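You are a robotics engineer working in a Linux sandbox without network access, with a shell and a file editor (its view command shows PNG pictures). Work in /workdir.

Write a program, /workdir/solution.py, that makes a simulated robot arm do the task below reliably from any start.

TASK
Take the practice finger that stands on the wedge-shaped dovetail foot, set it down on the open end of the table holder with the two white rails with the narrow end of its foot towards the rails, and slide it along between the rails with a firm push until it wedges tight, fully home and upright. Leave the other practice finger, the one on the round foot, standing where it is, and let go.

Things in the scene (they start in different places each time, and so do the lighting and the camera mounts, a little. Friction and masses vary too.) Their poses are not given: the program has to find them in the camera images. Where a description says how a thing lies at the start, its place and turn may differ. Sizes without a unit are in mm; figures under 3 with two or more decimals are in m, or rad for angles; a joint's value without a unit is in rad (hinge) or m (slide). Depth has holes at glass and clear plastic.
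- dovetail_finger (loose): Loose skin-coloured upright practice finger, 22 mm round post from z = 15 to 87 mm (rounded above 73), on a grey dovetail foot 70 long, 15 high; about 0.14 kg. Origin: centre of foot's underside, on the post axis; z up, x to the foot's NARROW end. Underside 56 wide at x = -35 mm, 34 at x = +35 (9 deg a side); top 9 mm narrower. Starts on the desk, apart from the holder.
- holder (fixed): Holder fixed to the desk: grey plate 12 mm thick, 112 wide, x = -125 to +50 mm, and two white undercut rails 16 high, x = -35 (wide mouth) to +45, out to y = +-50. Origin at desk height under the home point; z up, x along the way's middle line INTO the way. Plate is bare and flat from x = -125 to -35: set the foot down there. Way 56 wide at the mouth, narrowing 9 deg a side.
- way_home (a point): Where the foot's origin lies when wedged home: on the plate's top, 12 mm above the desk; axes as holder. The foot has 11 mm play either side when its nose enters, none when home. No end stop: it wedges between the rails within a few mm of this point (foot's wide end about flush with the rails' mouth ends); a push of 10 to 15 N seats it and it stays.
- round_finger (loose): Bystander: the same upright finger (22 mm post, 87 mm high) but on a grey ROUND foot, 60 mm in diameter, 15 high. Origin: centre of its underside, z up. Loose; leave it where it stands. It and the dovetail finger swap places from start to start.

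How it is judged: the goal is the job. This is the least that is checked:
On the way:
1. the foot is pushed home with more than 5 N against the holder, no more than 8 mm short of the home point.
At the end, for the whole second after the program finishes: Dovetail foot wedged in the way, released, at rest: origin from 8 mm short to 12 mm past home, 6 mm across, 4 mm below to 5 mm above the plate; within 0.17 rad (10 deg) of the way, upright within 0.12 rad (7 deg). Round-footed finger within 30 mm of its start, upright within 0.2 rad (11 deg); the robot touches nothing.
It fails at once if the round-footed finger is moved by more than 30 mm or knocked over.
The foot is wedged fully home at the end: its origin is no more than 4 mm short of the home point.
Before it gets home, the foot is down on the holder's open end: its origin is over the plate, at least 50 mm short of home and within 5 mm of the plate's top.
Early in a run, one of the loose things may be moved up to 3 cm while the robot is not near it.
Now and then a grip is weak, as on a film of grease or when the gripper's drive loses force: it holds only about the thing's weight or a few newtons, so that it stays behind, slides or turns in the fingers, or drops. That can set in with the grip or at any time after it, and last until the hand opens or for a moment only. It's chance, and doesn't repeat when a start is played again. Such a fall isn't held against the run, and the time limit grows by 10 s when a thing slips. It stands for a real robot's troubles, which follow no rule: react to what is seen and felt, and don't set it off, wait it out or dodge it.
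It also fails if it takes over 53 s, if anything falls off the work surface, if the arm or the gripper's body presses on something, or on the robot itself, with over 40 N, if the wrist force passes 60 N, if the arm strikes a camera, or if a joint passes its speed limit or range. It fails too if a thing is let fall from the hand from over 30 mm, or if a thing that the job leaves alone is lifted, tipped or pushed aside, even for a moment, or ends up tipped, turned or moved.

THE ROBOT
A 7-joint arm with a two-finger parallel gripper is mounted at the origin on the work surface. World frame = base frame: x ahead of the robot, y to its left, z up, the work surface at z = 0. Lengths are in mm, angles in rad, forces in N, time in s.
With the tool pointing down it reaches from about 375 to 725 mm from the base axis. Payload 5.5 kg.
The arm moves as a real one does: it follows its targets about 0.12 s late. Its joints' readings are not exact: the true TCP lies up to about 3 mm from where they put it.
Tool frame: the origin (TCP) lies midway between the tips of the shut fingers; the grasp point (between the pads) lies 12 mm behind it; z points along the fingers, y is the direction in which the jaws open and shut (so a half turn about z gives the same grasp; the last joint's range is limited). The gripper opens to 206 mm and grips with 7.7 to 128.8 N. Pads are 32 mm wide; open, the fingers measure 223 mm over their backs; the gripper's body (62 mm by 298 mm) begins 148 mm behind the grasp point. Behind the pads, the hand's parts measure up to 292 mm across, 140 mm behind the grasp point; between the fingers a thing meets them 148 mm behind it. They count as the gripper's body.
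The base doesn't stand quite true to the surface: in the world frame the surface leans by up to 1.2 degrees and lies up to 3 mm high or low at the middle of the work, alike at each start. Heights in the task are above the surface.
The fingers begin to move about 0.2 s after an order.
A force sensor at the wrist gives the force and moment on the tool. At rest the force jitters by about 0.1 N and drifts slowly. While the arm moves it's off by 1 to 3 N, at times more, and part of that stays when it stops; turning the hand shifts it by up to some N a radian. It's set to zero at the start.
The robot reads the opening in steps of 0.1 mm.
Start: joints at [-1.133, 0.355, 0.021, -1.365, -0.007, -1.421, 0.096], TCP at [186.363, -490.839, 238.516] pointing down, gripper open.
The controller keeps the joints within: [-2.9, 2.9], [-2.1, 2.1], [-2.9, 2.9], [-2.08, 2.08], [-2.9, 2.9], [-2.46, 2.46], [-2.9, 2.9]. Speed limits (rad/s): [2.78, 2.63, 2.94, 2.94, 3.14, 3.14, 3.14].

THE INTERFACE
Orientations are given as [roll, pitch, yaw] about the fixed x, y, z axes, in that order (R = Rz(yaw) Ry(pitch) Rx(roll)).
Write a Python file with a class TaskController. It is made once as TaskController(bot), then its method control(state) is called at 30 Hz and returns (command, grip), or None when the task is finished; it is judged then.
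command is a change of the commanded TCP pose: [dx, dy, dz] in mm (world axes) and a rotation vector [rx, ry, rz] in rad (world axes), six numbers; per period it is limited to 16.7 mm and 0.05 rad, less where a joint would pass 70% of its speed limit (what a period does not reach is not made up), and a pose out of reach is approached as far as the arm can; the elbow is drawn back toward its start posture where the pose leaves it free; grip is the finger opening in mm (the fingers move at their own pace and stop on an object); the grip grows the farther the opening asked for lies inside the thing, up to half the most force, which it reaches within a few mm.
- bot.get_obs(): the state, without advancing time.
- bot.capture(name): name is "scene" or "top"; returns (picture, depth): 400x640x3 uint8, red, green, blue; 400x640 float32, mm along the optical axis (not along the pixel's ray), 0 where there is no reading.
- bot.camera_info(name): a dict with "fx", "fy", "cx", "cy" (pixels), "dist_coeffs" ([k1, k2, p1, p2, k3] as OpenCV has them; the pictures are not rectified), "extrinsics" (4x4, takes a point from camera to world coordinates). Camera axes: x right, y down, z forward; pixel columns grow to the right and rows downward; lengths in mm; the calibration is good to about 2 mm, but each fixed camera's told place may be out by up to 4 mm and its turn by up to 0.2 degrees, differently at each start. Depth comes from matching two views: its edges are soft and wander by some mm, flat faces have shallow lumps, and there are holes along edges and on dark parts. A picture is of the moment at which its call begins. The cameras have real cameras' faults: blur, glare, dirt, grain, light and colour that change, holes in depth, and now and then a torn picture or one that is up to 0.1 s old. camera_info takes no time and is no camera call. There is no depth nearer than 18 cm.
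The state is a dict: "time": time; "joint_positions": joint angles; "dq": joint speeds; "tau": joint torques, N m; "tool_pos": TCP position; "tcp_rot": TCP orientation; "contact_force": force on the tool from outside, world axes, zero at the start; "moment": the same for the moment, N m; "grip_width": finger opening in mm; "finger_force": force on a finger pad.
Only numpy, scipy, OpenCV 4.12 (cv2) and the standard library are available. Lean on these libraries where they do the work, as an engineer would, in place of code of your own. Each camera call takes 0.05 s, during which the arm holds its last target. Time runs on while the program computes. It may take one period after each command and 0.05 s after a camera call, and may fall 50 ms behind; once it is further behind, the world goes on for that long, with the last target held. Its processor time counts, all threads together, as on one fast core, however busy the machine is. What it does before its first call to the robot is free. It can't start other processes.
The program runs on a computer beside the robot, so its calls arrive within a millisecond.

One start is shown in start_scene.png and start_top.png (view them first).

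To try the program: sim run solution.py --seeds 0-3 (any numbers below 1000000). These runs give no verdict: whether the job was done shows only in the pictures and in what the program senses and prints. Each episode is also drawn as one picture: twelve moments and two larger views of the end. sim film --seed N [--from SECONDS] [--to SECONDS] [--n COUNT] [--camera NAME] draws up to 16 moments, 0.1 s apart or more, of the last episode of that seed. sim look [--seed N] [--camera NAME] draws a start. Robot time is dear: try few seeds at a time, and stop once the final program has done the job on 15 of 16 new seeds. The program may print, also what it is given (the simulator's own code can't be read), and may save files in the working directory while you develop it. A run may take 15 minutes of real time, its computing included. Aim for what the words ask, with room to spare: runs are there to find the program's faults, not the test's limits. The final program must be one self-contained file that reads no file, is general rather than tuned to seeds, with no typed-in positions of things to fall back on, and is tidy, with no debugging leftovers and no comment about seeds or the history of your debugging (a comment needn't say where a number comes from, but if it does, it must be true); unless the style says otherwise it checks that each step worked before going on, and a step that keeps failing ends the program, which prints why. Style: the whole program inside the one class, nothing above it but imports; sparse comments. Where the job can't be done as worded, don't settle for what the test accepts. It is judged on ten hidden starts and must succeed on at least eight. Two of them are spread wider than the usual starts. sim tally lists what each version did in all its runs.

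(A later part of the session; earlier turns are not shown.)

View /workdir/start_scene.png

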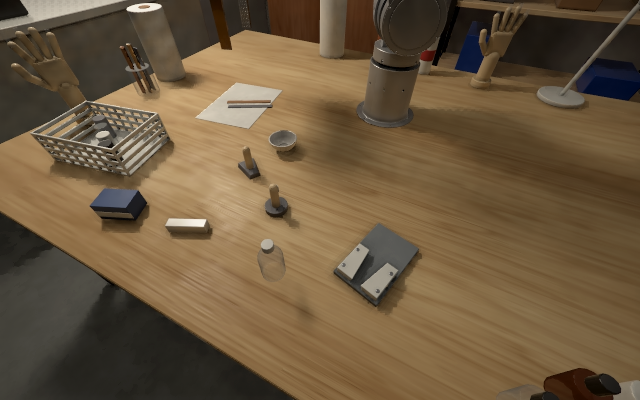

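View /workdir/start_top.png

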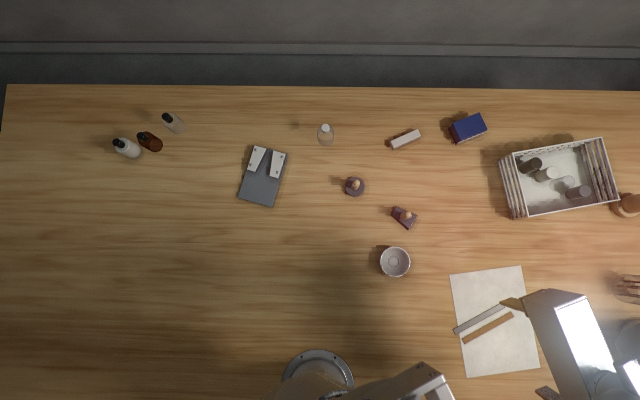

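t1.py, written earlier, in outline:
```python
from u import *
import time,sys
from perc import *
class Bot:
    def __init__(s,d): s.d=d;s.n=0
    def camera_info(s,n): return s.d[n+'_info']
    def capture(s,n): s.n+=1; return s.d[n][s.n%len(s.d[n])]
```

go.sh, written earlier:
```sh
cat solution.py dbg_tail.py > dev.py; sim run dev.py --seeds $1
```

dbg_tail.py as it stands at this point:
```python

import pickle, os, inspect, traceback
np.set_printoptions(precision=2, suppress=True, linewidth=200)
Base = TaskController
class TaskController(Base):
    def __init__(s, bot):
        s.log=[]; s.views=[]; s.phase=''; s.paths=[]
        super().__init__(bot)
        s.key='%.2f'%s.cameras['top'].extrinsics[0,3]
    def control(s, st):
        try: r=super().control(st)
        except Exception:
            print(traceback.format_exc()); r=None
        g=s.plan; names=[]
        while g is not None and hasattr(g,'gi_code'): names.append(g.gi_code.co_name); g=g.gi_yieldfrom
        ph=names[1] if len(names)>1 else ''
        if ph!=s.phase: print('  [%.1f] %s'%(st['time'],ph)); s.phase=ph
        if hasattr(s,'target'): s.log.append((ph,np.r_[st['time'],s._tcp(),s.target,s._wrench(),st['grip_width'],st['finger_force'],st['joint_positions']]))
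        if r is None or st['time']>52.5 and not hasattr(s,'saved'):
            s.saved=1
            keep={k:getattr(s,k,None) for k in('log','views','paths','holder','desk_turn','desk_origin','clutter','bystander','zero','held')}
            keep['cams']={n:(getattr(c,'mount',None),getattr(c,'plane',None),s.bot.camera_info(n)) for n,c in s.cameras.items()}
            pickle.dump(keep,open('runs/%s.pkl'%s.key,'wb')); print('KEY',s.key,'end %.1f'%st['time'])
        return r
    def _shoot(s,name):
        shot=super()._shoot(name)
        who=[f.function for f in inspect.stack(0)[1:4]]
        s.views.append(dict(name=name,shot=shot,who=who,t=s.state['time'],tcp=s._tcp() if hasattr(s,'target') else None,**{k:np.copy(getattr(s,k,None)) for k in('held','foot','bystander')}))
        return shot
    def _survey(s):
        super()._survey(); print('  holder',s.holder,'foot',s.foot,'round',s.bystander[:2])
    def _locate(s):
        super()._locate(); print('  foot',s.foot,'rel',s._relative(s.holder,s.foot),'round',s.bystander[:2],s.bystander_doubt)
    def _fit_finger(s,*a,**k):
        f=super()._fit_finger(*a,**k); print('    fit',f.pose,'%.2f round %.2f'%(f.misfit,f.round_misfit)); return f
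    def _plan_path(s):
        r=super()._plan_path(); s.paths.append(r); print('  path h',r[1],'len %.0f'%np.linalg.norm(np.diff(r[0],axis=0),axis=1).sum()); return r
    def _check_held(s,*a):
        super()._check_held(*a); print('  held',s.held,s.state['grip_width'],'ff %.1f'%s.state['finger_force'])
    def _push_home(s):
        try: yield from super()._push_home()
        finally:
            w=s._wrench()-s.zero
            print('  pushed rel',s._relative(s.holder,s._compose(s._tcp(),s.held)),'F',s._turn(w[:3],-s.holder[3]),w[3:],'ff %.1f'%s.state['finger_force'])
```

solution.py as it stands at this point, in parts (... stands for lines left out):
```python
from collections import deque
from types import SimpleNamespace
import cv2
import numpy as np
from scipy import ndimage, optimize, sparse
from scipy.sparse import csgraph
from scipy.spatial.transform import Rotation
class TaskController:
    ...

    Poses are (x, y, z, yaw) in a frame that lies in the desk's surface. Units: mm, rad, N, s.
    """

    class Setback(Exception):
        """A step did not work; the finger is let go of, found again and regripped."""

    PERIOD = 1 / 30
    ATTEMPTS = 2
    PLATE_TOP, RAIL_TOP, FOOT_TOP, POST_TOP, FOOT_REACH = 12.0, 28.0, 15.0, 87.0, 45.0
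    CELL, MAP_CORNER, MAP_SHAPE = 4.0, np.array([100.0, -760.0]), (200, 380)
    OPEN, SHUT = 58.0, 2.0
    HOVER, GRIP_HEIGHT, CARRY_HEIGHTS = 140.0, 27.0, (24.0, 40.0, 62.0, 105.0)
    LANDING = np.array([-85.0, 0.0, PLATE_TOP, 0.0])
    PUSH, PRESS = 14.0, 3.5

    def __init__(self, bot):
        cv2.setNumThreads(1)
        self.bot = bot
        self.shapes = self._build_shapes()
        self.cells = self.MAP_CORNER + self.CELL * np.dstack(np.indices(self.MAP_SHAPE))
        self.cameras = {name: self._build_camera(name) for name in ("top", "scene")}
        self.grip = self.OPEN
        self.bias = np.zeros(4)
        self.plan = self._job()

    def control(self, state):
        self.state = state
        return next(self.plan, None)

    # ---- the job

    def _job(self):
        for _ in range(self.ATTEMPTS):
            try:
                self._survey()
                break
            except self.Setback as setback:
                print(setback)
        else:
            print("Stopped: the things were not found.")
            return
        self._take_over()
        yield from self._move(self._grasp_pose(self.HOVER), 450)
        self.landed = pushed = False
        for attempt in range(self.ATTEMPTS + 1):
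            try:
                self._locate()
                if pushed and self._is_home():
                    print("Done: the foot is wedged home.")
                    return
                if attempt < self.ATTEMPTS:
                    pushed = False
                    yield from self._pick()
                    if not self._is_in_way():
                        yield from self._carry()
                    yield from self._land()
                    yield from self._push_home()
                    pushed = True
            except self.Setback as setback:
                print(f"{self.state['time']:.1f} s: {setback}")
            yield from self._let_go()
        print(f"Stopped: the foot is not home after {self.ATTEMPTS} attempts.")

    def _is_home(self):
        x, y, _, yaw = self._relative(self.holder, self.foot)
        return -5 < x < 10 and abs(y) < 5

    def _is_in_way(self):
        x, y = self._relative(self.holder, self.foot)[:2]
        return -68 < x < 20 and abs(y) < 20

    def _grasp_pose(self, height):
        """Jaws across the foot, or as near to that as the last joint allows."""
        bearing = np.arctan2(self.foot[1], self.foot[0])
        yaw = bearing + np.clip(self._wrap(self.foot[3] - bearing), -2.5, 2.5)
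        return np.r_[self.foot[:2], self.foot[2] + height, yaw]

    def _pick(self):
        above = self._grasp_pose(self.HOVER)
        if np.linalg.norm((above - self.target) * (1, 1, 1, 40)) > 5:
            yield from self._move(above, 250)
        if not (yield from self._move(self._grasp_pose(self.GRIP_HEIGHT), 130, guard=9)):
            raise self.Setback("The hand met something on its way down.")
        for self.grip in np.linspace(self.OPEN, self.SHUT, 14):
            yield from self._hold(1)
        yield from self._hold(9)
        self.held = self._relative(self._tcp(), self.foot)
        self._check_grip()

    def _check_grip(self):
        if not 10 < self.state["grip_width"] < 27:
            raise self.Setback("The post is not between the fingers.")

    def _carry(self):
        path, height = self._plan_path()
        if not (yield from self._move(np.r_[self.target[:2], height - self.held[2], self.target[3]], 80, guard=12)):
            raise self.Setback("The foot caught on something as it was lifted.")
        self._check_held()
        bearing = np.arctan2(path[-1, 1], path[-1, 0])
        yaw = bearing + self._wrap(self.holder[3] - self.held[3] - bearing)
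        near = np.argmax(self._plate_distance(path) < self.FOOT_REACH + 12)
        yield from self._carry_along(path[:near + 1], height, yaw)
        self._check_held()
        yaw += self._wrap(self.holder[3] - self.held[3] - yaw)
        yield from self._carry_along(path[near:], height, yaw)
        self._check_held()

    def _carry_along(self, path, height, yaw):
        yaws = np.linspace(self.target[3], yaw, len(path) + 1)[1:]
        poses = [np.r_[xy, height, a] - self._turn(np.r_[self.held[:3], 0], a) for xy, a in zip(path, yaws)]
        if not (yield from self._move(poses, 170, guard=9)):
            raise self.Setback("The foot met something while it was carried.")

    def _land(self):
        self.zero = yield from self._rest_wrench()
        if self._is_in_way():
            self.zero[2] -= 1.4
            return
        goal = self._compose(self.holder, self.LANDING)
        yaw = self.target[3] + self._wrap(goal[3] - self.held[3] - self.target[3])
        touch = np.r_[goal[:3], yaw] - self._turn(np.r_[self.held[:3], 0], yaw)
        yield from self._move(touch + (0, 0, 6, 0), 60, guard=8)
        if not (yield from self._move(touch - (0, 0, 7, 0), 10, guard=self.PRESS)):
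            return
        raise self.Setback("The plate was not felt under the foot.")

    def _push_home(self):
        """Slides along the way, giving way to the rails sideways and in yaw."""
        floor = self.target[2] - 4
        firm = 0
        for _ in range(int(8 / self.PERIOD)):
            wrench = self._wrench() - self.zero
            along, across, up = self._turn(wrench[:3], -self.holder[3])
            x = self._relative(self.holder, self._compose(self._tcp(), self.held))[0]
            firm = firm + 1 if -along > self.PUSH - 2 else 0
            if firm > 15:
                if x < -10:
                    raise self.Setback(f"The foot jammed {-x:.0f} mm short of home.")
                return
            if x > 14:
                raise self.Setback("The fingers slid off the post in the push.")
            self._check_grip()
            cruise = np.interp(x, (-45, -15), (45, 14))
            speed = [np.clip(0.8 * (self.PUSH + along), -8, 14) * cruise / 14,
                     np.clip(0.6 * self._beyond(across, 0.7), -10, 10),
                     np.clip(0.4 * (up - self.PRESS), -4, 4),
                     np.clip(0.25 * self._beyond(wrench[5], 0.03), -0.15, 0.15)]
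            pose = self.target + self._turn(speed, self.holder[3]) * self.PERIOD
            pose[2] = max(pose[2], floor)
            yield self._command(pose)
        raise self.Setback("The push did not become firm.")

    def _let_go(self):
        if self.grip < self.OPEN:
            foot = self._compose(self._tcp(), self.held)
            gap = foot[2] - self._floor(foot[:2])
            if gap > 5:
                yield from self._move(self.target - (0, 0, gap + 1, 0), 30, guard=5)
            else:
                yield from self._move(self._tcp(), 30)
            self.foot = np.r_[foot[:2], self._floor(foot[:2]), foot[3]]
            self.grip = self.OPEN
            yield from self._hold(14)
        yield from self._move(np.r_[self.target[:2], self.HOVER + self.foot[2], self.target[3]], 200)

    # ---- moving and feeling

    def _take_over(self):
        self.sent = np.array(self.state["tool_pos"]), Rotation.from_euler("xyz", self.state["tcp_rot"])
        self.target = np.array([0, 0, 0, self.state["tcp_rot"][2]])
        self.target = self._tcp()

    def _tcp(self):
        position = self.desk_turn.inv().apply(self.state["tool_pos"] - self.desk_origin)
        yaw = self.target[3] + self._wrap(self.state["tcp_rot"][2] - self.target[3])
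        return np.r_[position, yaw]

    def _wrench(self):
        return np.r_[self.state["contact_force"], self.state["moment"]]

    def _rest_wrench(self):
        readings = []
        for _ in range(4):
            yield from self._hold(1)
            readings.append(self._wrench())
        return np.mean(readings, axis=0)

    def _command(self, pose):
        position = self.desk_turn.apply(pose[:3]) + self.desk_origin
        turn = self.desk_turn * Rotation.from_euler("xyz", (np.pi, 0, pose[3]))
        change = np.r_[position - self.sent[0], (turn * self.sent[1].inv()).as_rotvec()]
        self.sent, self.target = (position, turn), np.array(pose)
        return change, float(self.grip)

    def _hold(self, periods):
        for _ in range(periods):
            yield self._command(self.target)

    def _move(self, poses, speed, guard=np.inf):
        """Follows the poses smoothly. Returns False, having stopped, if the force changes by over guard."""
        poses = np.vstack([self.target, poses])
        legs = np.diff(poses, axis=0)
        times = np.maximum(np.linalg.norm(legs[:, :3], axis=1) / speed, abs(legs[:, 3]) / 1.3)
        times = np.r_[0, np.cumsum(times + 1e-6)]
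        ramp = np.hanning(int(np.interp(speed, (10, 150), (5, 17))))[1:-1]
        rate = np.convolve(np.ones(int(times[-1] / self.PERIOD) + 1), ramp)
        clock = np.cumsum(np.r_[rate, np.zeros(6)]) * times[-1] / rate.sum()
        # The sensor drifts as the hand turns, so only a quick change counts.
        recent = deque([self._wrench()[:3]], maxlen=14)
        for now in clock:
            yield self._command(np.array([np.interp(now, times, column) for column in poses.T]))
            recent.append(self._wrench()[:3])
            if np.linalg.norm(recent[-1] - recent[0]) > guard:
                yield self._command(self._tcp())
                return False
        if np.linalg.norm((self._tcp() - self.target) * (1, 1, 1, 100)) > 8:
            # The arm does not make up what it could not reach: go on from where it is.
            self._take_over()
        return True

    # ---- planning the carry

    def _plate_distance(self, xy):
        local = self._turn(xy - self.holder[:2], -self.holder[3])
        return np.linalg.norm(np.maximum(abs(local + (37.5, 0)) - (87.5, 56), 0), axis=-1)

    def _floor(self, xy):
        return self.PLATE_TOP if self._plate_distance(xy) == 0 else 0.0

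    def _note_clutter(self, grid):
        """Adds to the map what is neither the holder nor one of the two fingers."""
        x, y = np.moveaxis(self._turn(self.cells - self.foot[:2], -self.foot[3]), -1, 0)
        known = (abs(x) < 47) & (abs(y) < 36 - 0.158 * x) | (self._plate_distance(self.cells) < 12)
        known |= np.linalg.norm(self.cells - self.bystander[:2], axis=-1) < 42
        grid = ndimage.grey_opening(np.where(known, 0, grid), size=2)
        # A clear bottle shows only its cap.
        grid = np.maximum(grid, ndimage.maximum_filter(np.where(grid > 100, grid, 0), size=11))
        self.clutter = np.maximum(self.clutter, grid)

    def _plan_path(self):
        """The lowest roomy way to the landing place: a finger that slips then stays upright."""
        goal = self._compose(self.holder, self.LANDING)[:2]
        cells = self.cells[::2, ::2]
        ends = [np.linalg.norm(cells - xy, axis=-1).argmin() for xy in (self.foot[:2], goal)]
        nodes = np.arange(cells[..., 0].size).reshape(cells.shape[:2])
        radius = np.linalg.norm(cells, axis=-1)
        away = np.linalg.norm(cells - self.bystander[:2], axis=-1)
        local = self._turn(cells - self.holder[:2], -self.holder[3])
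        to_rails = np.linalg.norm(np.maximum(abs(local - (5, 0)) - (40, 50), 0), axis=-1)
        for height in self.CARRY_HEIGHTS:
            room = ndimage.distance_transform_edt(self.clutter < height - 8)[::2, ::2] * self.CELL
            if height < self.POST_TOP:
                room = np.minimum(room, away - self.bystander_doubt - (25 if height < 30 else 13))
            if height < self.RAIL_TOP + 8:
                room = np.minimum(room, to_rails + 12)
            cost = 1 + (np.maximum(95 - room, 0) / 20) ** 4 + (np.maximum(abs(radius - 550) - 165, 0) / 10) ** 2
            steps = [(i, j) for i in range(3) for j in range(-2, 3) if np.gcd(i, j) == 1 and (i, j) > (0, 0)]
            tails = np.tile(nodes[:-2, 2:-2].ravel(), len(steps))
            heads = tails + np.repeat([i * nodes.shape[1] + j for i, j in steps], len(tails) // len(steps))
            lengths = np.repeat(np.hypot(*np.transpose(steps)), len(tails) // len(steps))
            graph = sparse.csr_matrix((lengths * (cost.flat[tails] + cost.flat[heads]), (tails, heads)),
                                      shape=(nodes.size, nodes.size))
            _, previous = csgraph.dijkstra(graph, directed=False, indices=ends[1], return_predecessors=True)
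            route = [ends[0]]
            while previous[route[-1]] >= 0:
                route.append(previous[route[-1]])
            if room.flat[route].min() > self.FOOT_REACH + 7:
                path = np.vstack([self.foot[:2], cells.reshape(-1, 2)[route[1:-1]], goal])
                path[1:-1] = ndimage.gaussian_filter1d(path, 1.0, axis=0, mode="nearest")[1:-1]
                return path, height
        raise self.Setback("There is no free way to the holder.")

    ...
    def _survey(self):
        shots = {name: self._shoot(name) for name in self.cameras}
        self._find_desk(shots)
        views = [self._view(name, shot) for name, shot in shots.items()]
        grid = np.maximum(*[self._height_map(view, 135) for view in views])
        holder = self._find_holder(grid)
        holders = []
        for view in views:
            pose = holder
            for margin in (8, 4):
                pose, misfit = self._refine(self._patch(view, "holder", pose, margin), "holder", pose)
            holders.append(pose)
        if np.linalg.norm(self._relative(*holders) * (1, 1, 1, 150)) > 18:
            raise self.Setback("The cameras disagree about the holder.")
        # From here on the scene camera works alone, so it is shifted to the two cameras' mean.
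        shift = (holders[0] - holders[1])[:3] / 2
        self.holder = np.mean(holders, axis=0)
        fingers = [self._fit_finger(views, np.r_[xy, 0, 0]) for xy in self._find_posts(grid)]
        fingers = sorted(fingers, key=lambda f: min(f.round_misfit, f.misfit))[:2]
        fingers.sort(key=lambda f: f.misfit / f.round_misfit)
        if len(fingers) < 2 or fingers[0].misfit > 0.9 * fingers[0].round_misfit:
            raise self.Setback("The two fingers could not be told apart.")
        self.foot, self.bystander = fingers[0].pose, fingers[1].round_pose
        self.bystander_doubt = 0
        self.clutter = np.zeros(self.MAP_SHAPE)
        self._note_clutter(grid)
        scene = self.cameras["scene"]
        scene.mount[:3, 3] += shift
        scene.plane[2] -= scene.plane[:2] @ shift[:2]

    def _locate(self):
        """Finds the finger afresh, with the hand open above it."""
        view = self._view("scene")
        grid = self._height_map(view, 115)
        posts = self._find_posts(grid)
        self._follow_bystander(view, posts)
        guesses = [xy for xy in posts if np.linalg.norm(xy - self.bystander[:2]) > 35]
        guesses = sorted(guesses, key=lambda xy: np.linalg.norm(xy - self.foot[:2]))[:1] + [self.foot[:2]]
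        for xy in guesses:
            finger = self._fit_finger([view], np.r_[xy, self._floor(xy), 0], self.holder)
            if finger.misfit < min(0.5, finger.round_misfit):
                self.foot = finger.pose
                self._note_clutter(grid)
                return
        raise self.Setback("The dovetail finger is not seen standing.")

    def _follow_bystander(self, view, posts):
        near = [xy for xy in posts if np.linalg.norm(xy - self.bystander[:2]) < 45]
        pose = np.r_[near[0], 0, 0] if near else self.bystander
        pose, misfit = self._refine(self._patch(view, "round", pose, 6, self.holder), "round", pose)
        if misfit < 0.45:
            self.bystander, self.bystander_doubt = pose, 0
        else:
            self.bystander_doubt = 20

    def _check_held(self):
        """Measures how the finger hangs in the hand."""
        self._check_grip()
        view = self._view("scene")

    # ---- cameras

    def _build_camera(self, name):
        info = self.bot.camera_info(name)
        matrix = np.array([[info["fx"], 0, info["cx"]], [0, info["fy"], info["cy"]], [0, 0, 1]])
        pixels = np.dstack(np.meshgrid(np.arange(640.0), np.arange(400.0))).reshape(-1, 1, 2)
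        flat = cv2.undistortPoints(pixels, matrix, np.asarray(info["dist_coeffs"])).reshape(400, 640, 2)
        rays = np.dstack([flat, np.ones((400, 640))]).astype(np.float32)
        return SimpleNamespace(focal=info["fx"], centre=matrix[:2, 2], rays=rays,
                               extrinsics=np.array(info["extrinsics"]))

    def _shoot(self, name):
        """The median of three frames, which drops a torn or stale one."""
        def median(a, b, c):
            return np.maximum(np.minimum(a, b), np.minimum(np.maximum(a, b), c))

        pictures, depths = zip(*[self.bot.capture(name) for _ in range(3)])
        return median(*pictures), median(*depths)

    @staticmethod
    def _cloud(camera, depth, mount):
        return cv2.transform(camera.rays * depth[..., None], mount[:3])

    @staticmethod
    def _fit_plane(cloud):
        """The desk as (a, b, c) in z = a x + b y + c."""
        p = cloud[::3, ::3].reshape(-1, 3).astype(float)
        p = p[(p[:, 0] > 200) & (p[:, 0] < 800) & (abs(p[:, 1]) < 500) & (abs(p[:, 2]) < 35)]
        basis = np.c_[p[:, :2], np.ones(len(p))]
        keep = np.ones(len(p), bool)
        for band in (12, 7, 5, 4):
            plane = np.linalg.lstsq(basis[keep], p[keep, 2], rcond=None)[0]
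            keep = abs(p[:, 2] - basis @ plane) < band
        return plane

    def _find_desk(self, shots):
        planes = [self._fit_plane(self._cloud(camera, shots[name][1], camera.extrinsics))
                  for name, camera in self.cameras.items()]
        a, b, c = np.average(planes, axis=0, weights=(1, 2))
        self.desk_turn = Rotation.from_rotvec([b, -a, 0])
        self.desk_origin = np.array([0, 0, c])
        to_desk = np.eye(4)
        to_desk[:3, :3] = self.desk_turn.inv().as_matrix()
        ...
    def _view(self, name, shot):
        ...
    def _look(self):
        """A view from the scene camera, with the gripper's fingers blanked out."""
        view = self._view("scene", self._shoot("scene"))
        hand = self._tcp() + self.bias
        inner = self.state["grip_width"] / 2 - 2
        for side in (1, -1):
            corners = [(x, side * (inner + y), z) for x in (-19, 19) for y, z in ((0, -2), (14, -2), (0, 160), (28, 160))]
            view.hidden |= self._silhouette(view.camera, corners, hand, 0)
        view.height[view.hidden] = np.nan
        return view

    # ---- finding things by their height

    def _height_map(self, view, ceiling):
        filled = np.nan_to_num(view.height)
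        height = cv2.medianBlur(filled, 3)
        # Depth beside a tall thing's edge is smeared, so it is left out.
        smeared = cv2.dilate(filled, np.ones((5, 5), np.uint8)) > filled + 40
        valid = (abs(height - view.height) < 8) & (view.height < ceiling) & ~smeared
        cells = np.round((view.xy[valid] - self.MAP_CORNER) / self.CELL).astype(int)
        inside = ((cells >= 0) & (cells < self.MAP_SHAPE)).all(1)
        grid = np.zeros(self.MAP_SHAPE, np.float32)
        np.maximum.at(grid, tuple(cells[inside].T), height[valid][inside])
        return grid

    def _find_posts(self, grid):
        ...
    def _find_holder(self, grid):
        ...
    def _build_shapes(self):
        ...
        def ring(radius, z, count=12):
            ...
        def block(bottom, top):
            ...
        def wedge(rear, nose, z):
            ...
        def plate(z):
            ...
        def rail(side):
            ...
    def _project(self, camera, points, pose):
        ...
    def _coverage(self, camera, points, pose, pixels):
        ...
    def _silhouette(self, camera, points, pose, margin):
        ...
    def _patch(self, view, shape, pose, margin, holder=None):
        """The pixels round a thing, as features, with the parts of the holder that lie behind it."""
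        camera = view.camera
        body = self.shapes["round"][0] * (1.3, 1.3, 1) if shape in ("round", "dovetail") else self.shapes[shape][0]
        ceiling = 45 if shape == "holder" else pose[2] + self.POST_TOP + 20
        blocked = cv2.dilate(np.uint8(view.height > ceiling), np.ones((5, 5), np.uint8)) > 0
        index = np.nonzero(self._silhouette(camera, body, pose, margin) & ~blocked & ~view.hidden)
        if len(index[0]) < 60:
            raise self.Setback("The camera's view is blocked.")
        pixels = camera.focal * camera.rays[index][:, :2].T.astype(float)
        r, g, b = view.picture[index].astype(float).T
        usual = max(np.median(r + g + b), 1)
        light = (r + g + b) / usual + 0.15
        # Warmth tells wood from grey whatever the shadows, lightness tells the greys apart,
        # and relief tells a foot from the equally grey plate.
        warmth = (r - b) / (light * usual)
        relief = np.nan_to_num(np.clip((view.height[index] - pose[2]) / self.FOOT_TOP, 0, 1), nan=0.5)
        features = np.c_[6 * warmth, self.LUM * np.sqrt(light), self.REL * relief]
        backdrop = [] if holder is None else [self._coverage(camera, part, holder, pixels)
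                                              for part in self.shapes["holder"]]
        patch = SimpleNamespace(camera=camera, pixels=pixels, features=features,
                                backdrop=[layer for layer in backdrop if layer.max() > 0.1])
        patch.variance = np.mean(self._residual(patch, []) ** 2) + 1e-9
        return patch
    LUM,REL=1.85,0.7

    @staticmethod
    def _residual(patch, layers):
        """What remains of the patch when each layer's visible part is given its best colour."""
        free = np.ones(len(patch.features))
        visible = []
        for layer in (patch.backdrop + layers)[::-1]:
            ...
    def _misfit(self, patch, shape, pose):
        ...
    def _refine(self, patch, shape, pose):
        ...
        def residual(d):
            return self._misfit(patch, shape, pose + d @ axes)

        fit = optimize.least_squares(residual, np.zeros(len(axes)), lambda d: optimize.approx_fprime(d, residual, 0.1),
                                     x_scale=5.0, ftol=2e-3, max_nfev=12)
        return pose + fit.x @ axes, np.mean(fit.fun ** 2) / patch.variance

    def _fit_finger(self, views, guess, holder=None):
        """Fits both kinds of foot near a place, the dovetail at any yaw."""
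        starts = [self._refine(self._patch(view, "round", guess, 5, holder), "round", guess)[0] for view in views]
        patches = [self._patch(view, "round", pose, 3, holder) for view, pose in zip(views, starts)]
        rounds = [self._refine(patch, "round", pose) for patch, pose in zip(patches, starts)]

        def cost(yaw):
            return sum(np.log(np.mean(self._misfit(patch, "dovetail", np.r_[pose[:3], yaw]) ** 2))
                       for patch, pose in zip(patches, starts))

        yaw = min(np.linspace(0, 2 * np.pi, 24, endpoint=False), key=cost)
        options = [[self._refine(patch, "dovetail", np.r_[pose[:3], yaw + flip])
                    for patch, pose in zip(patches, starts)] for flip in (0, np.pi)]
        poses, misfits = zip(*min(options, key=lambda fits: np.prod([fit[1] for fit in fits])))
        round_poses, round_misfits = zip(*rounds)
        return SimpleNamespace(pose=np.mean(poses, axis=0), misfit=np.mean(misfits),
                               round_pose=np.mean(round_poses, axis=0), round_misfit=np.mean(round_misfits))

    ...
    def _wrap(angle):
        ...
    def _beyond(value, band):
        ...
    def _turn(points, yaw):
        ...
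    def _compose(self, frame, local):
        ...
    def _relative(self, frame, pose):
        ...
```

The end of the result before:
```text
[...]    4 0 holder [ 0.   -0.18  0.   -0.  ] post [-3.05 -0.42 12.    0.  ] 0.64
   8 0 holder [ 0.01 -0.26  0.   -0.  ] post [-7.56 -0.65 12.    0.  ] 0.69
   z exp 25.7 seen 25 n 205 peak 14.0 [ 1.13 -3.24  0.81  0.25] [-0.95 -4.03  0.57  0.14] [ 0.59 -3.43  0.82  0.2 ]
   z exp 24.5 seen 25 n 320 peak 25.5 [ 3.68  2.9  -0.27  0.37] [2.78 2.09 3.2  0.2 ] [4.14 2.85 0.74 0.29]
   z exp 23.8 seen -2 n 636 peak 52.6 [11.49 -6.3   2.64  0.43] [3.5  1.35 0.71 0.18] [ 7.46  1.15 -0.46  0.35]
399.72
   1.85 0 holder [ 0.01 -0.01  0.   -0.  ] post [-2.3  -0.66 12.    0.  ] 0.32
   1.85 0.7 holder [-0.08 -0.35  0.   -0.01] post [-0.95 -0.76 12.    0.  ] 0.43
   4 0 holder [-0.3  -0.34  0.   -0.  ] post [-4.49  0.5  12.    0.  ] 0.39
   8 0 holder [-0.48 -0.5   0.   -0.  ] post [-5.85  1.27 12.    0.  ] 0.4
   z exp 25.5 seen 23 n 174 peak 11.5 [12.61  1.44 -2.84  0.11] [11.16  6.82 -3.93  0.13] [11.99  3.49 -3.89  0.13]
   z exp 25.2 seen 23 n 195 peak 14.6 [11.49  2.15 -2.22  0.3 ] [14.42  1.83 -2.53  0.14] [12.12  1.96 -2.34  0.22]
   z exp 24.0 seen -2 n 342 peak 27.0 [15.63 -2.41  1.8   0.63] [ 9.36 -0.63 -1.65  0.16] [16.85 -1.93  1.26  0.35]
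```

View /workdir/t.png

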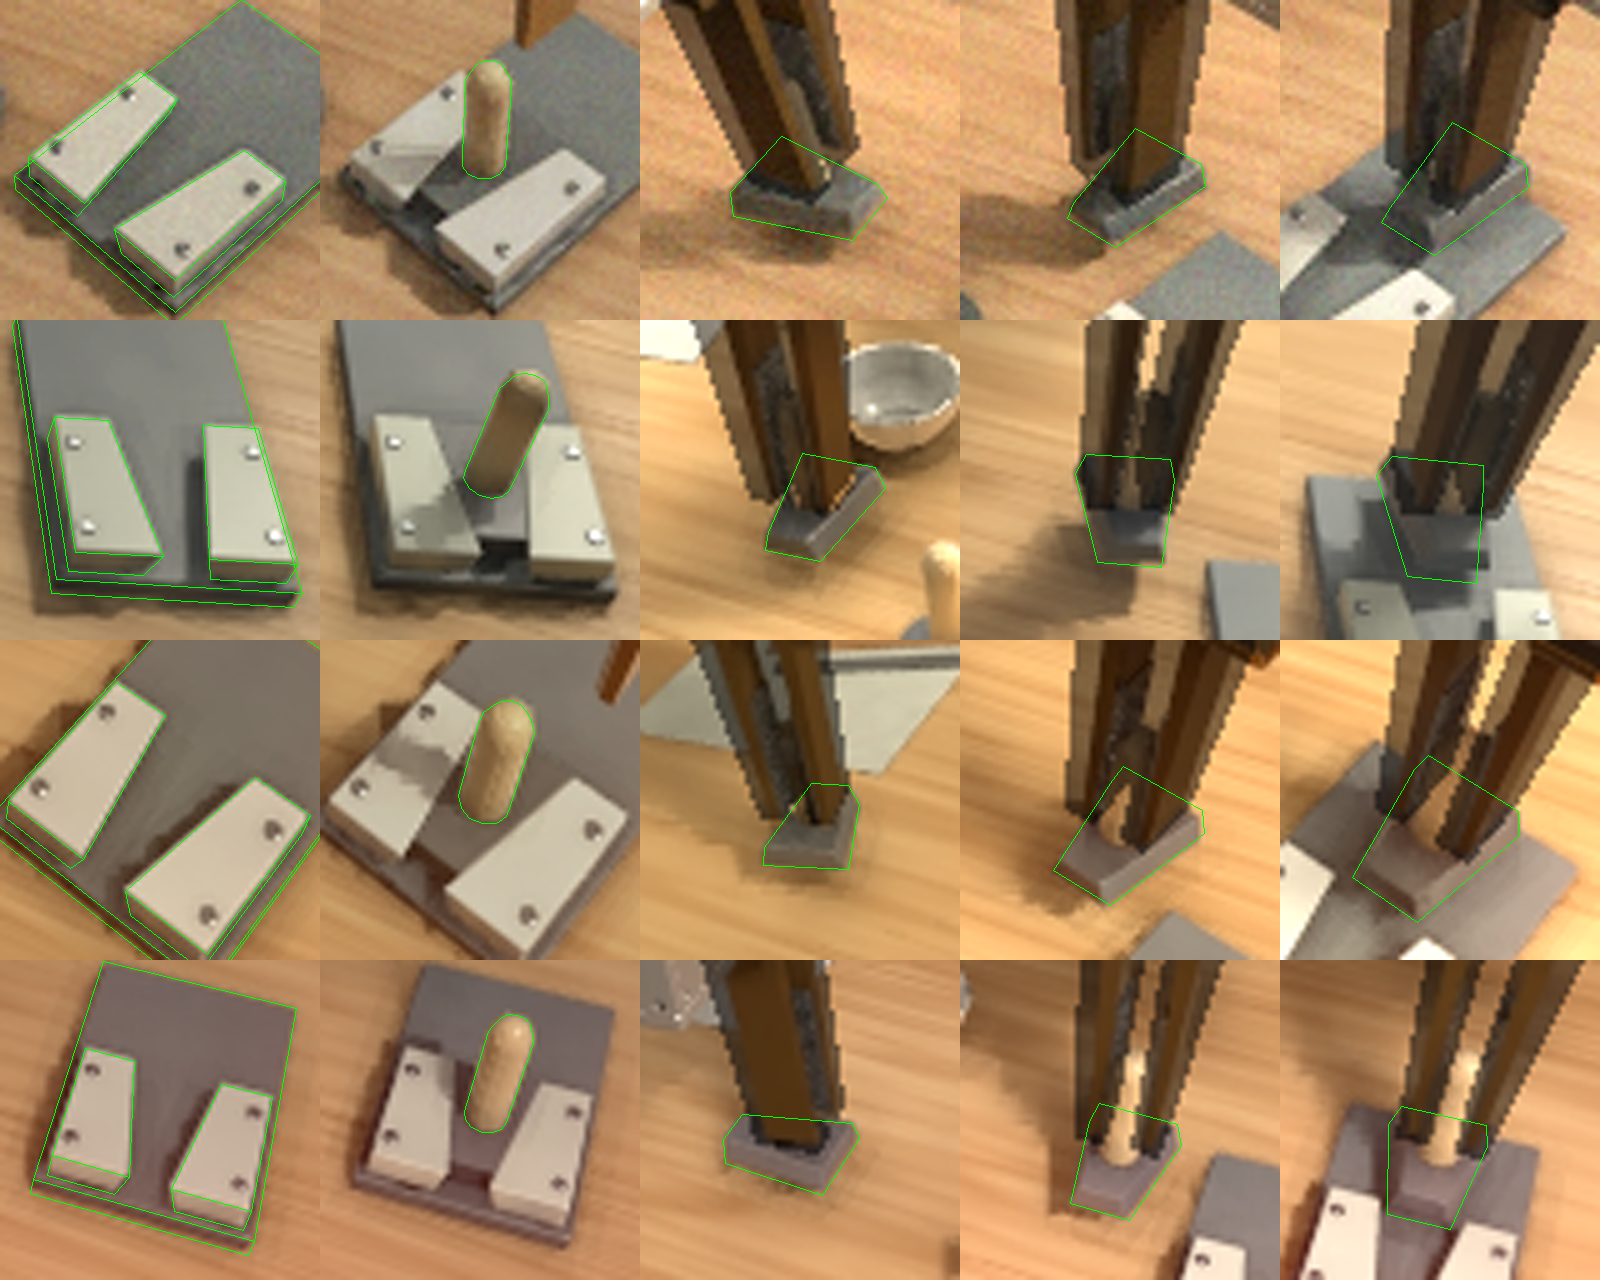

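```bash
cd /workdir; python3 - <<'E'
s=open('solution.py').read()
def rep(a,b):
    global s
    assert s.count(a)==1,a
    s=s.replace(a,b)
def between(a,b,new):
    global s
    i=s.index(a);j=s.index(b,i);s=s[:i]+new+s[j:]
between('    PERIOD = 1 / 30','    # ---- planning the carry','''    PERIOD = 1 / 30
    ATTEMPTS, LAST_RETRY = 6, 41.0
    PLATE_TOP, RAIL_TOP, FOOT_TOP, POST_TOP, FOOT_REACH = 12.0, 28.0, 15.0, 87.0, 45.0
    WEIGHT, PUSH, PRESS = 1.4, 14.0, 3.5
    OPEN, SHUT = 58.0, 2.0
    HOVER, LOW_HOVER, GRIP_HEIGHT = 140.0, 112.0, 27.0
    CARRY_HEIGHTS = (24.0, 40.0, 62.0, 105.0)
    LANDING = np.array([-85.0, 0.0, PLATE_TOP, 0.0])
    CELL, MAP_CORNER, MAP_SHAPE = 4.0, np.array([100.0, -760.0]), (200, 380)

    def __init__(self, bot):
        cv2.setNumThreads(1)
        self.bot = bot
        self.shapes = self._build_shapes()
        self.cells = self.MAP_CORNER + self.CELL * np.dstack(np.indices(self.MAP_SHAPE))
        self.cameras = {name: self._build_camera(name) for name in ("top", "scene")}
        self.grip = self.OPEN
        self.held = None
        self.plan = self._job()

    def control(self, state):
        self.state = state
        return next(self.plan, None)

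    # ---- the job

    def _job(self):
        for _ in range(self.ATTEMPTS):
            try:
                self._survey()
                break
            except self.Setback as setback:
                print(setback)
                yield np.zeros(6), self.grip
        else:
            print("Stopped: the holder and the two fingers were not found.")
            return
        self._take_over()
        yield from self._move(self._grasp_pose(self.HOVER), 450)
        pushed = False
        for attempts_left in range(self.ATTEMPTS, -1, -1):
            try:
                self._locate()
                short = -self._relative(self.holder, self.foot)[0]
                if pushed and self._is_in_way() and short < 3:
                    print("Done: the foot is wedged home.")
                    return
                if pushed and short < 8 and self.state["time"] > self.LAST_RETRY:
                    print(f"Stopped: the foot is tight but looks {short:.0f} mm short, and time is running out.")
                    return
                if attempts_left:
                    pushed = False
                    yield from self._pick()
                    if not self._is_in_way():
                        yield from self._carry()
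                        yield from self._land()
                    yield from self._push_home()
                    pushed = True
            except self.Setback as setback:
                print(f"{self.state['time']:.1f} s: {setback}")
            yield from self._let_go()
        print(f"Stopped: the foot was not seen home after {self.ATTEMPTS} attempts.")

    def _is_between_rails(self, pose):
        x, y = self._relative(self.holder, pose)[:2]
        return -55 < x < 20 and abs(y) < 20

    def _is_in_way(self):
        x, y, _, yaw = self._relative(self.holder, self.foot)
        return self._is_between_rails(self.foot) or (-100 < x < 0 and abs(y) < 6 and abs(yaw) < 0.12)

    def _grasp_pose(self, height):
        """Jaws across the foot, or as near to that as the last joint allows."""
        bearing = np.arctan2(self.foot[1], self.foot[0])
        yaw = bearing + np.clip(self._wrap(self.foot[3] - bearing), -2.5, 2.5)
        # The post is round, so a foot that points backwards does not need the hand to swing right round.
        if abs(yaw - self.target[3]) > 4.5 and abs(self._wrap(self.foot[3] - self.target[3])) < 0.9:
            yaw = self.target[3]
        return np.r_[self.foot[:2], self.foot[2] + height, yaw]

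    def _pick(self):
        for _ in range(4):
            above = self._grasp_pose(self.LOW_HOVER)
            if np.linalg.norm(above[:2] - self.target[:2]) > 40:
                yield from self._move(above + (0, 0, self.HOVER - self.LOW_HOVER, 0), 250)
            yield from self._move(above, 150)
            self._locate()
            if np.linalg.norm(self.foot[:2] - above[:2]) < 4:
                break
        else:
            raise self.Setback("The finger is not seen at rest under the hand.")
        if not (yield from self._move(self._grasp_pose(self.GRIP_HEIGHT), 120, guard=9)):
            raise self.Setback("The hand met something on its way down.")
        if not self.foot[2]:
            self.foot = self._fit_foot(self._look(), self.foot)
            if np.linalg.norm(self.foot[:2] - self.target[:2]) > 4:
                yield from self._move(self._grasp_pose(self.GRIP_HEIGHT), 60, guard=9)
        self.zero = yield from self._rest_wrench()
        self.zero[2] -= self.WEIGHT
        for self.grip in np.linspace(self.OPEN, self.SHUT, 16):
            yield from self._hold(1)
        yield from self._hold(6)
        self.held = self._relative(self._tcp(), self.foot) * (1, 0, 1, 1)
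        self._check_grip()

    def _check_grip(self):
        if not 19.5 < self.state["grip_width"] < 25:
            raise self.Setback("The post is not squarely between the fingers.")

    def _carried(self):
        return self._compose(self._tcp(), self.held)

    def _hand_for(self, xy, height, yaw):
        """The hand's pose, at its given yaw, that brings the foot to a place."""
        return np.r_[xy, height, yaw] - self._turn(self.held * (1, 1, 1, 0), yaw)

    def _carry(self):
        x, y = self._relative(self.holder, self.foot)[:2]
        if self.foot[2] and x > self.LANDING[0] + 5:
            back = self._compose(self.holder, np.array([self.LANDING[0], y, 0, 0]))[:2]
            yield from self._carry_along([back], self.PLATE_TOP + 1, self.target[3], 30)
        yield from self._carry_along([self._carried()[:2]], self.CARRY_HEIGHTS[0], self.target[3], 60)
        yield from self._check_held()
        path, height = self._plan_path()
        if height > self.CARRY_HEIGHTS[0]:
            yield from self._carry_along(path[:1], height, self.target[3])
        # The last look against the desk, where the foot shows best, is taken just short of the plate.
        near = np.argmax(self._plate_distance(path) < self.FOOT_REACH + 15)
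        for leg in (path[:near + 1], path[near:]):
            bearing = np.arctan2(leg[-1, 1], leg[-1, 0])
            yaw = bearing + np.clip(self._wrap(self.holder[3] - self.held[3] - bearing), -2.6, 2.6)
            yield from self._carry_along(leg, height, yaw)
            yield from self._check_held()

    def _carry_along(self, path, height, yaw, speed=170):
        yaws = np.linspace(self.target[3], yaw, len(path) + 1)[1:]
        poses = [self._hand_for(xy, height, turn) for xy, turn in zip(path, yaws)]
        if not (yield from self._move(poses, speed, guard=10)):
            raise self.Setback("The foot met something while it was carried.")

    def _land(self):
        goal = self._compose(self.holder, self.LANDING)
        yaw = self.target[3] + self._wrap(goal[3] - self.held[3] - self.target[3])
        yield from self._carry_along([goal[:2]], self.PLATE_TOP + 7, yaw, 50)
        self.zero = yield from self._rest_wrench()
        if not (yield from self._set_down()):
            raise self.Setback("The plate was not felt under the foot.")

    def _set_down(self):
        """Lowers the foot until it is felt to stand; False if it never is."""
        foot = self._carried()
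        floor = self.target - (0, 0, foot[2] - self._floor(foot[:2]), 0)
        if self.target[2] > floor[2] + 10 and not (yield from self._move(floor + (0, 0, 7, 0), 30, guard=6)):
            return True
        return not (yield from self._move(floor - (0, 0, 6, 0), 6, guard=self.PRESS))

    def _push_home(self):
        """Slides the foot along the way, yielding to the rails sideways and in yaw, until the push is firm."""
        lowest = self.target[2] - 4
        firm = 0
        for _ in range(int(9 / self.PERIOD)):
            wrench = self._wrench() - self.zero
            along, across, up = self._turn(wrench[:3], -self.holder[3])
            x = self._relative(self.holder, self._carried())[0]
            firm = firm + 1 if -along > self.PUSH - 2 and abs(wrench[5]) < 0.25 else 0
            if firm > 15:
                return
            if x > 11:
                raise self.Setback("The fingers slid along the post in the push.")
            self._check_grip()
            cruise = np.interp(x, (-45, -12), (45, 13))
            speed = [np.clip(0.8 * (self.PUSH + along), -8, 13) * cruise / 13,
                     np.clip(0.6 * self._beyond(across, 0.7), -10, 10),
                     np.clip(0.3 * (up - self.PRESS), -3, 3),
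                     np.clip(0.25 * self._beyond(wrench[5], 0.03), -0.15, 0.15)]
            pose = self.target + self._turn(speed, self.holder[3]) * self.PERIOD
            pose[2] = max(pose[2], lowest)
            yield self._command(pose)
        raise self.Setback("The push did not become firm.")

    def _let_go(self):
        if self.held is not None:
            foot = self._carried()
            self.foot = np.r_[foot[:2], self._floor(foot[:2]), foot[3]]
            if foot[2] > self.foot[2] + 4 and self.state["grip_width"] > 6:
                yield from self._set_down()
            self.held, self.grip = None, self.OPEN
            yield from self._hold(15)
        yield from self._move(np.r_[self.target[:2], self.foot[2] + self.HOVER, self.target[3]], 180)

    # ---- moving and feeling

    def _take_over(self):
        self.sent = np.array(self.state["tool_pos"]), Rotation.from_euler("xyz", self.state["tcp_rot"])
        self.target = np.array([0, 0, 0, self.state["tcp_rot"][2]])
        self.target = self._tcp()

    def _tcp(self):
        position = self.desk_turn.inv().apply(self.state["tool_pos"] - self.desk_origin)
        yaw = self.target[3] + self._wrap(self.state["tcp_rot"][2] - self.target[3])
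        return np.r_[position, yaw]

    def _wrench(self):
        return np.r_[self.state["contact_force"], self.state["moment"]]

    def _rest_wrench(self):
        readings = []
        for _ in range(4):
            yield from self._hold(1)
            readings.append(self._wrench())
        return np.mean(readings, axis=0)

    def _command(self, pose):
        position = self.desk_turn.apply(pose[:3]) + self.desk_origin
        turn = self.desk_turn * Rotation.from_euler("xyz", (np.pi, 0, pose[3]))
        change = np.r_[position - self.sent[0], (turn * self.sent[1].inv()).as_rotvec()]
        self.sent, self.target = (position, turn), np.array(pose)
        return change, float(self.grip)

    def _hold(self, periods):
        for _ in range(periods):
            yield self._command(self.target)

    def _move(self, poses, speed, guard=np.inf):
        """Follows the poses smoothly. Stops and returns False if the force changes by more than guard."""
        poses = np.vstack([self.target, poses])
        legs = np.diff(poses, axis=0)
        times = np.maximum(np.linalg.norm(legs[:, :3], axis=1) / speed, abs(legs[:, 3]) / 1.3)
        times = np.r_[0, np.cumsum(times + 1e-6)]
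        ramp = np.hanning(int(np.interp(speed, (10, 150), (5, 17))))[1:-1]
        rate = np.convolve(np.ones(int(times[-1] / self.PERIOD) + 1), ramp)
        clock = np.cumsum(np.r_[rate, np.zeros(6)]) * times[-1] / rate.sum()
        # The sensor drifts as the hand turns, so only a quick change counts.
        recent = deque([self._wrench()[:3]], maxlen=14)
        for now in clock:
            yield self._command(np.array([np.interp(now, times, column) for column in poses.T]))
            recent.append(self._wrench()[:3])
            change = recent[-1] - recent[0]
            if np.linalg.norm(change) > guard:
                yield self._command(self._tcp() + np.r_[0.3 * change / np.linalg.norm(change), 0])
                return False
        return True

''')
rep("to_rails + 12","to_rails + 6")
rep("if room.flat[route].min() >","if room.flat[route[:-1]].min(initial=np.inf) >")
rep('''        goal = self._compose(self.holder, self.LANDING)[:2]
''','''        start, goal = self._carried()[:2], self._compose(self.holder, self.LANDING)[:2]
''')
rep("for xy in (self.foot[:2], goal)]","for xy in (start, goal)]")
rep("np.vstack([self.foot[:2], cells","np.vstack([start, cells")
rep("self.bystander_doubt = 0\n","self.bystander_doubt = 25\n")
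between('    def _locate(self)','    # ---- cameras','''    def _locate(self):
        """Finds the dovetail finger afresh, with the hand open above it."""
        view = self._look()
        grid = self._height_map(view)
        posts = self._follow_bystander(view, grid)
        for xy in sorted(posts, key=lambda xy: np.linalg.norm(xy - self.foot[:2]))[:1] + [self.foot[:2]]:
            pose = np.r_[xy, self._floor(xy), self.foot[3]]
            if pose[2]:
                pose, misfit = self._fit(view, "post", pose, self.holder)
                if misfit < 0.6:
                    self.foot = np.r_[pose[:3], self.holder[3]]
                    if not self._is_between_rails(pose):
                        self.foot[3] = self._fit_foot(view, pose)[3]
                    return
            else:
                finger = self._fit_finger([view], pose, self.holder)
                if finger.misfit < min(0.5, finger.round_misfit):
                    self.foot = finger.pose
                    self._note_clutter(grid)
                    return
        raise self.Setback("The dovetail finger is not seen standing.")

    def _follow_bystander(self, view, grid):
        """Updates the round finger's place if it is in sight, and returns the other posts."""
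        others = []
        for xy in self._find_posts(grid):
            moved = np.linalg.norm(xy - self.bystander[:2])
            if moved < min(45, np.linalg.norm(xy - self.foot[:2])):
                pose, misfit = self._fit(view, "round", np.r_[xy, 0, 0], self.holder)
                if misfit < 0.5:
                    self.bystander, self.bystander_doubt = pose, 0
            else:
                others.append(xy)
        return others

    def _fit_foot(self, view, guess):
        pose, misfit = self._fit(view, "dovetail", guess, self.holder)
        if misfit > 0.6:
            raise self.Setback("The foot is not seen where it should be.")
        return pose

    def _check_held(self):
        """Measures how the finger hangs in the hand."""
        yield from self._hold(4)
        self._check_grip()
        view = self._look()
        self._follow_bystander(view, self._height_map(view))
        hand, foot = self._tcp(), self._carried()
        over_plate = self._plate_distance(foot[:2]) < self.FOOT_REACH
        heights = view.height[np.linalg.norm(view.xy - foot[:2], axis=-1) < self.FOOT_REACH - 3]
        heights = heights[(heights > 7 + over_plate * self.PLATE_TOP) & (heights < hand[2])]
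        counts = ndimage.gaussian_filter1d(np.bincount(np.int32(heights + 0.5), minlength=1).astype(float), 2.0)
        sunk = foot[2] - max(counts.argmax() - self.FOOT_TOP, 0)
        if sunk > 6:
            self.held[2] -= sunk
            raise self.Setback("The finger has slipped down.")
        change = self._relative(hand, self._fit_foot(view, foot)) - self.held
        change[3] = self._wrap(change[3])
        change = self._beyond(change, np.array((6, 6, 0, 0.14) if over_plate else (0, 0, 0, 0.06)))
        # The jaws centre the post, so an offset across them is the arm's error against the camera.
        error = self._turn((0, change[1], 0, 0), hand[3])
        self.desk_origin = self.desk_origin - self.desk_turn.apply(error[:3])
        self.target = self.target + error
        self.held += change * (1, 0, 0, 1)
        if abs(self.held[0]) > 12:
            raise self.Setback("The post is at the edge of the pads.")

''')
rep('''        holders = []
        for view in views:
            pose = holder
            for margin in (8, 4):
                pose, misfit = self._refine(self._patch(view, "holder", pose, margin), "holder", pose)
            holders.append(pose)
''','''        holders = [self._fit(view, "holder", holder)[0] for view in views]
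''')
rep("self._height_map(view, 135)","self._height_map(view)")
rep("def _height_map(self, view, ceiling)","def _height_map(self, view)")
rep("(view.height < ceiling) & ~smeared","(view.height < 135) & ~smeared")
rep("hand = self._tcp() + self.bias","hand = self._tcp()")
rep('''        features = np.c_[6 * warmth, self.LUM * np.sqrt(light), self.REL * relief]
''','''        if shape == "post":
            weights = (6, 0.5, 0)
        elif holder is not None and self._plate_distance(pose[:2]) < 20:
            weights = (6, 0.8, 1.5)
        else:
            weights = (6, 1.85, 0.4)
        features = np.c_[warmth, np.sqrt(light), relief] * weights
''')
rep("    LUM,REL=1.85,0.7\n","")
rep('''    def _fit_finger(''','''    def _fit(self, view, shape, pose, holder=None):
        for margin in (6, 3):
            pose, misfit = self._refine(self._patch(view, shape, pose, margin, holder), shape, pose)
        return pose, misfit

    def _fit_finger(''')
open('solution.py','w').write(s)

s=open('dbg_tail.py').read()
between("    def _check_held","    def _push_home",'''    def _check_held(s):
        o=s.desk_origin.copy()
        yield from super()._check_held(); print('  held',s.held,'shift',o-s.desk_origin,'w %.1f ff %.1f'%(s.state['grip_width'],s.state['finger_force']))
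    def _fit(s,view,shape,pose,holder=None):
        r=super()._fit(view,shape,pose,holder)
        if shape!='round' or r[1]>.35: print('      %s d'%shape,s._relative(pose,r[0]),'%.2f'%r[1])
        return r
''')
rep("print('    fit',f.pose,'%.2f round %.2f'%(f.misfit,f.round_misfit)); return f","print('      finger %.2f round %.2f'%(f.misfit,f.round_misfit)); return f")
rep("for k in('held','foot','bystander')}","for k in('held','foot','bystander')},width=s.state['grip_width']")
open('dbg_tail.py','w').write(s)
E
OMP_NUM_THREADS=1 python3 - <<'E'
from t1 import *
from solution import TaskController
for i in range(8):
    c=TaskController(Bot(load(i)));c._survey();print(c.holder,c.foot,c.bystander)
E
sh go.sh 0-3
```

```text
[582.97  45.4    0.    -0.34] [ 589.81 -217.1     0.      1.61] [584.16 -78.43   0.     0.  ]
[506.87 247.52   0.     0.32] [ 462.71 -211.94    0.      0.06] [518.44 -94.51   0.     0.  ]
[680.78 180.72   0.    -0.28] [ 422.13 -368.8     0.      3.47] [555.15 -58.65   0.     0.  ]
[477.81 166.95   0.     0.07] [ 456.91 -271.84    0.      4.93] [ 517.86 -100.09    0.      0.  ]
[657.02 266.11   0.    -0.29] [ 544.74 -354.64    0.      5.78] [ 546.26 -109.51    0.      0.  ]
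[595.01 300.73   0.    -0.14] [ 569.71 -128.09    0.      2.08] [ 501.51 -251.6     0.      0.  ]
[582.21 233.21   0.    -0.08] [584.52 -61.63   0.     4.92] [ 589.4  -287.91    0.      0.  ]
[546.24  90.1    0.    -0.19] [ 605.07 -288.26    0.      0.52] [475.61 -41.19   0.     0.  ]
seed 0: ran (23.77 s, 0.38 s of it while the program computed)
  peaks (forces smoothed over 0.04 s; joint_speed as a share of its limit): {'wrist_N': 19.63, 'joint_speed': 0.45}
  printed:
          holder d [1.58 0.58 0.   0.05] 0.16
          holder d [-0.46 -0.82  0.    0.05] 0.12
          finger 0.51 round 0.19
          finger 0.14 round 0.50
      holder [583.12  45.33   0.    -0.34] foot [ 589.82 -217.05    0.      1.61] round [584.31 -78.36]
      [0.0] _move
          finger 0.21 round 0.53
      foot [ 589.9  -218.31    0.      1.59] rel [  94.16 -246.34    0.      1.93] round [584.31 -78.49] 0
      [3.5] _pick
          finger 0.13 round 0.49
      foot [ 592.84 -234.17    0.      1.61] rel [ 102.22 -260.31    0.      1.95] round [584.27 -78.36] 0
          finger 0.13 round 0.48
      foot [ 592.8  -234.06    0.      1.61] rel [ 102.14 -260.23    0.      1.95] round [584.24 -78.52] 0
          dovetail d [-0.56  0.23  0.    0.01] 0.15
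      [8.0] _carry
          dovetail d [ 1.29 -2.9   0.    0.  ] 0.33
      held [  1.22   0.   -27.41   0.01] shift [ 2.89  0.12 -0.05] w 21.0 ff 64.4
      path h 24.0 len 394
          dovetail d [-7.5   1.23  0.    0.05] 0.27
      held [ -6.29   0.   -27.41   0.01] shift [0.4  1.11 0.  ] w 21.0 ff 64.4
          dovetail d [2.28 3.05 0.   0.03] 0.16
      held [ -6.29   0.   -27.41   0.01] shift [0. 0. 0.] w 21.0 ff 64.4
      [13.4] _land
      [15.7] _push_home
      pushed rel [-0.94 -0.73 11.65 -0.01] F [-13.81   0.61   9.84] [ 1.29  3.67 -0.  ] ff 64.4
      [20.5] _let_go
          post d [-5.47 -3.22  0.    0.  ] 0.13
      foot [580.48  44.48  12.    -0.34] rel [-2.2  -1.68 12.    0.  ] round [584.22 -78.67] 0
    Done: the foot is wedged home.
      [22.3] 
    KEY 391.43 end 22.3
seed 1: ran (22.07 s, 0.38 s of it while the program computed)
  peaks (forces smoothed over 0.04 s; joint_speed as a share of its limit): {'wrist_N': 22.34, 'joint_speed': 0.22}
  printed:
          holder d [-1.68  5.61  0.    0.06] 0.13
          holder d [ 0.03 -1.35  0.    0.05] 0.15
          finger 0.15 round 0.45
          finger 0.46 round 0.12
      holder [506.87 247.55   0.     0.32] foot [ 462.71 -211.98    0.      0.06] round [518.41 -94.53]
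      [0.0] _move
          finger 0.17 round 0.41
      foot [ 461.29 -212.1     0.      0.05] rel [-187.39 -422.19    0.     -0.26] round [517.64 -94.79] 0
      [2.2] _pick
          finger 0.16 round 0.40
      foot [ 461.46 -211.92    0.      0.05] rel [-187.17 -422.07    0.     -0.27] round [517.67 -94.81] 0
          dovetail d [-0.19 -0.17  0.    0.01] 0.18
      [5.8] _carry
          dovetail d [-1.72  3.51  0.    0.04] 0.34
      held [ -2.78   0.   -27.47   0.01] shift [-0.16  3.49  0.03] w 21.0 ff 64.4
      path h 24.0 len 461
          dovetail d [ 0.73  2.16  0.   -0.05] 0.27
      held [ -2.07   0.   -27.47   0.01] shift [-0.67  2.06  0.02] w 21.0 ff 64.4
          dovetail d [ 4.72 -3.91  0.   -0.02] 0.13
      held [ -2.07   0.   -27.47   0.01] shift [0. 0. 0.] w 21.0 ff 64.4
      [11.5] _land
      [13.9] _push_home
      pushed rel [-2.26 -0.47 10.96 -0.02] F [-13.6    0.59   4.  ] [-1.15  3.18  0.01] ff 64.4
      [18.8] _let_go
          post d [-4.91  1.69  0.    0.  ] 0.05
      foot [504.91 247.41  12.     0.32] rel [-1.91  0.49 12.    0.  ] round [517.75 -94.68] 0
    Done: the foot is wedged home.
      [20.6] 
    KEY 376.72 end 20.6
seed 2: ran (22.53 s, 0.28 s of it while the program computed)
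  peaks (forces smoothed over 0.04 s; joint_speed as a share of its limit): {'wrist_N': 15.45, 'joint_speed': 0.52}
  printed:
          holder d [ 2.25  2.12  0.   -0.02] 0.16
          holder d [-2.31  2.83  0.   -0.02] 0.11
          finger 0.17 round 0.40
          finger 0.53 round 0.24
      holder [680.83 180.7    0.    -0.28] foot [ 422.08 -368.81    0.      3.48] round [555.17 -58.69]
      [0.0] _move
          finger 0.13 round 0.35
      foot [ 437.73 -356.99    0.      3.49] rel [ -84.41 -584.02    0.     -2.51] round [555.88 -57.93] 0
      [2.5] _pick
          finger 0.13 round 0.34
      foot [ 437.63 -356.89    0.      3.49] rel [ -84.53 -583.95    0.     -2.51] round [555.91 -57.96] 0
          dovetail d [0.04 0.43 0.   0.01] 0.19
      [6.0] _carry
          dovetail d [ 0.72 -3.33  0.    0.01] 0.23
      held [  0.77  -0.   -27.41   0.01] shift [-1.13  3.13  0.04] w 21.0 ff 64.4
      path h 24.0 len 649
          dovetail d [ 4.5   1.11  0.   -0.01] 0.35
      held [  5.25   0.   -27.41   0.01] shift [0.33 1.11 0.  ] w 21.0 ff 64.4
          dovetail d [ 0.32 -1.54  0.    0.03] 0.13
      held [  5.25   0.   -27.41   0.01] shift [0. 0. 0.] w 21.0 ff 64.4
      [12.8] _land
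      [15.2] _push_home
      pushed rel [-5.17 -0.88 10.71  0.03] F [-14.83   1.17   4.65] [ 1.07  4.18 -0.05] ff 64.4
      [19.3] _let_go
          post d [-0.14 -0.84  0.    0.  ] 0.27
      foot [681.42 179.86  12.    -0.28] rel [ 0.8  -0.64 12.    0.  ] round [556.07 -58.05] 0
    Done: the foot is wedged home.
      [21.1] 
    KEY 386.44 end 21.1
seed 3: ran (22.81 s, 0.33 s of it while the program computed)
  peaks (forces smoothed over 0.04 s; joint_speed as a share of its limit): {'wrist_N': 30.19, 'joint_speed': 0.33}
  printed:
          holder d [-0.16  0.82  0.   -0.06] 0.21
          holder d [ 1.9   3.03  0.   -0.07] 0.16
          finger 0.20 round 0.50
          finger 0.50 round 0.20
      holder [477.79 166.92   0.     0.07] foot [ 456.84 -271.88    0.      4.93] round [ 517.85 -100.12]
      [0.0] _move
          finger 0.11 round 0.35
      foot [ 476.65 -279.13    0.      4.9 ] rel [ -31.45 -444.93    0.     -1.45] round [517.32 -99.6 ] 0
      [2.1] _pick
          finger 0.11 round 0.35
      foot [ 476.89 -279.79    0.      4.92] rel [ -31.26 -445.62    0.     -1.44] round [517.27 -99.63] 0
          dovetail d [ 0.01 -0.21  0.   -0.03] 0.14
      [5.7] _carry
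          dovetail d [0.2  1.98 0.   0.02] 0.13
      held [ -0.45   0.   -27.59  -0.03] shift [ 1.93  0.4  -0.03] w 21.0 ff 64.4
      path h 24.0 len 686
          dovetail d [-2.11  1.71  0.    0.07] 0.27
      held [ -2.51   0.   -27.59  -0.02] shift [-0.17  1.76  0.01] w 21.0 ff 64.4
          dovetail d [ 6.22 -2.81  0.    0.05] 0.10
      held [ -2.35   0.   -27.59  -0.02] shift [0. 0. 0.] w 21.0 ff 64.4
      [12.6] _land
      [14.7] _push_home
      pushed rel [-1.35  0.28 12.86 -0.04] F [-13.38   1.47   5.06] [ 0.34  3.69 -0.02] ff 64.4
      [19.6] _let_go
          post d [-1.32 -1.02  0.    0.  ] 0.20
      foot [477.11 165.5   12.     0.07] rel [-0.78 -1.36 12.    0.  ] round [517.56 -99.43] 0
    Done: the foot is wedged home.
      [21.4] 
    KEY 399.72 end 21.4
seed 0 drawn, picture: /workdir/pics/film_19_0.png
seed 1 drawn, picture: /workdir/pics/film_19_1.png
seed 2 drawn, picture: /workdir/pics/film_19_2.png
seed 3 drawn, picture: /workdir/pics/film_19_3.png
4 run
```

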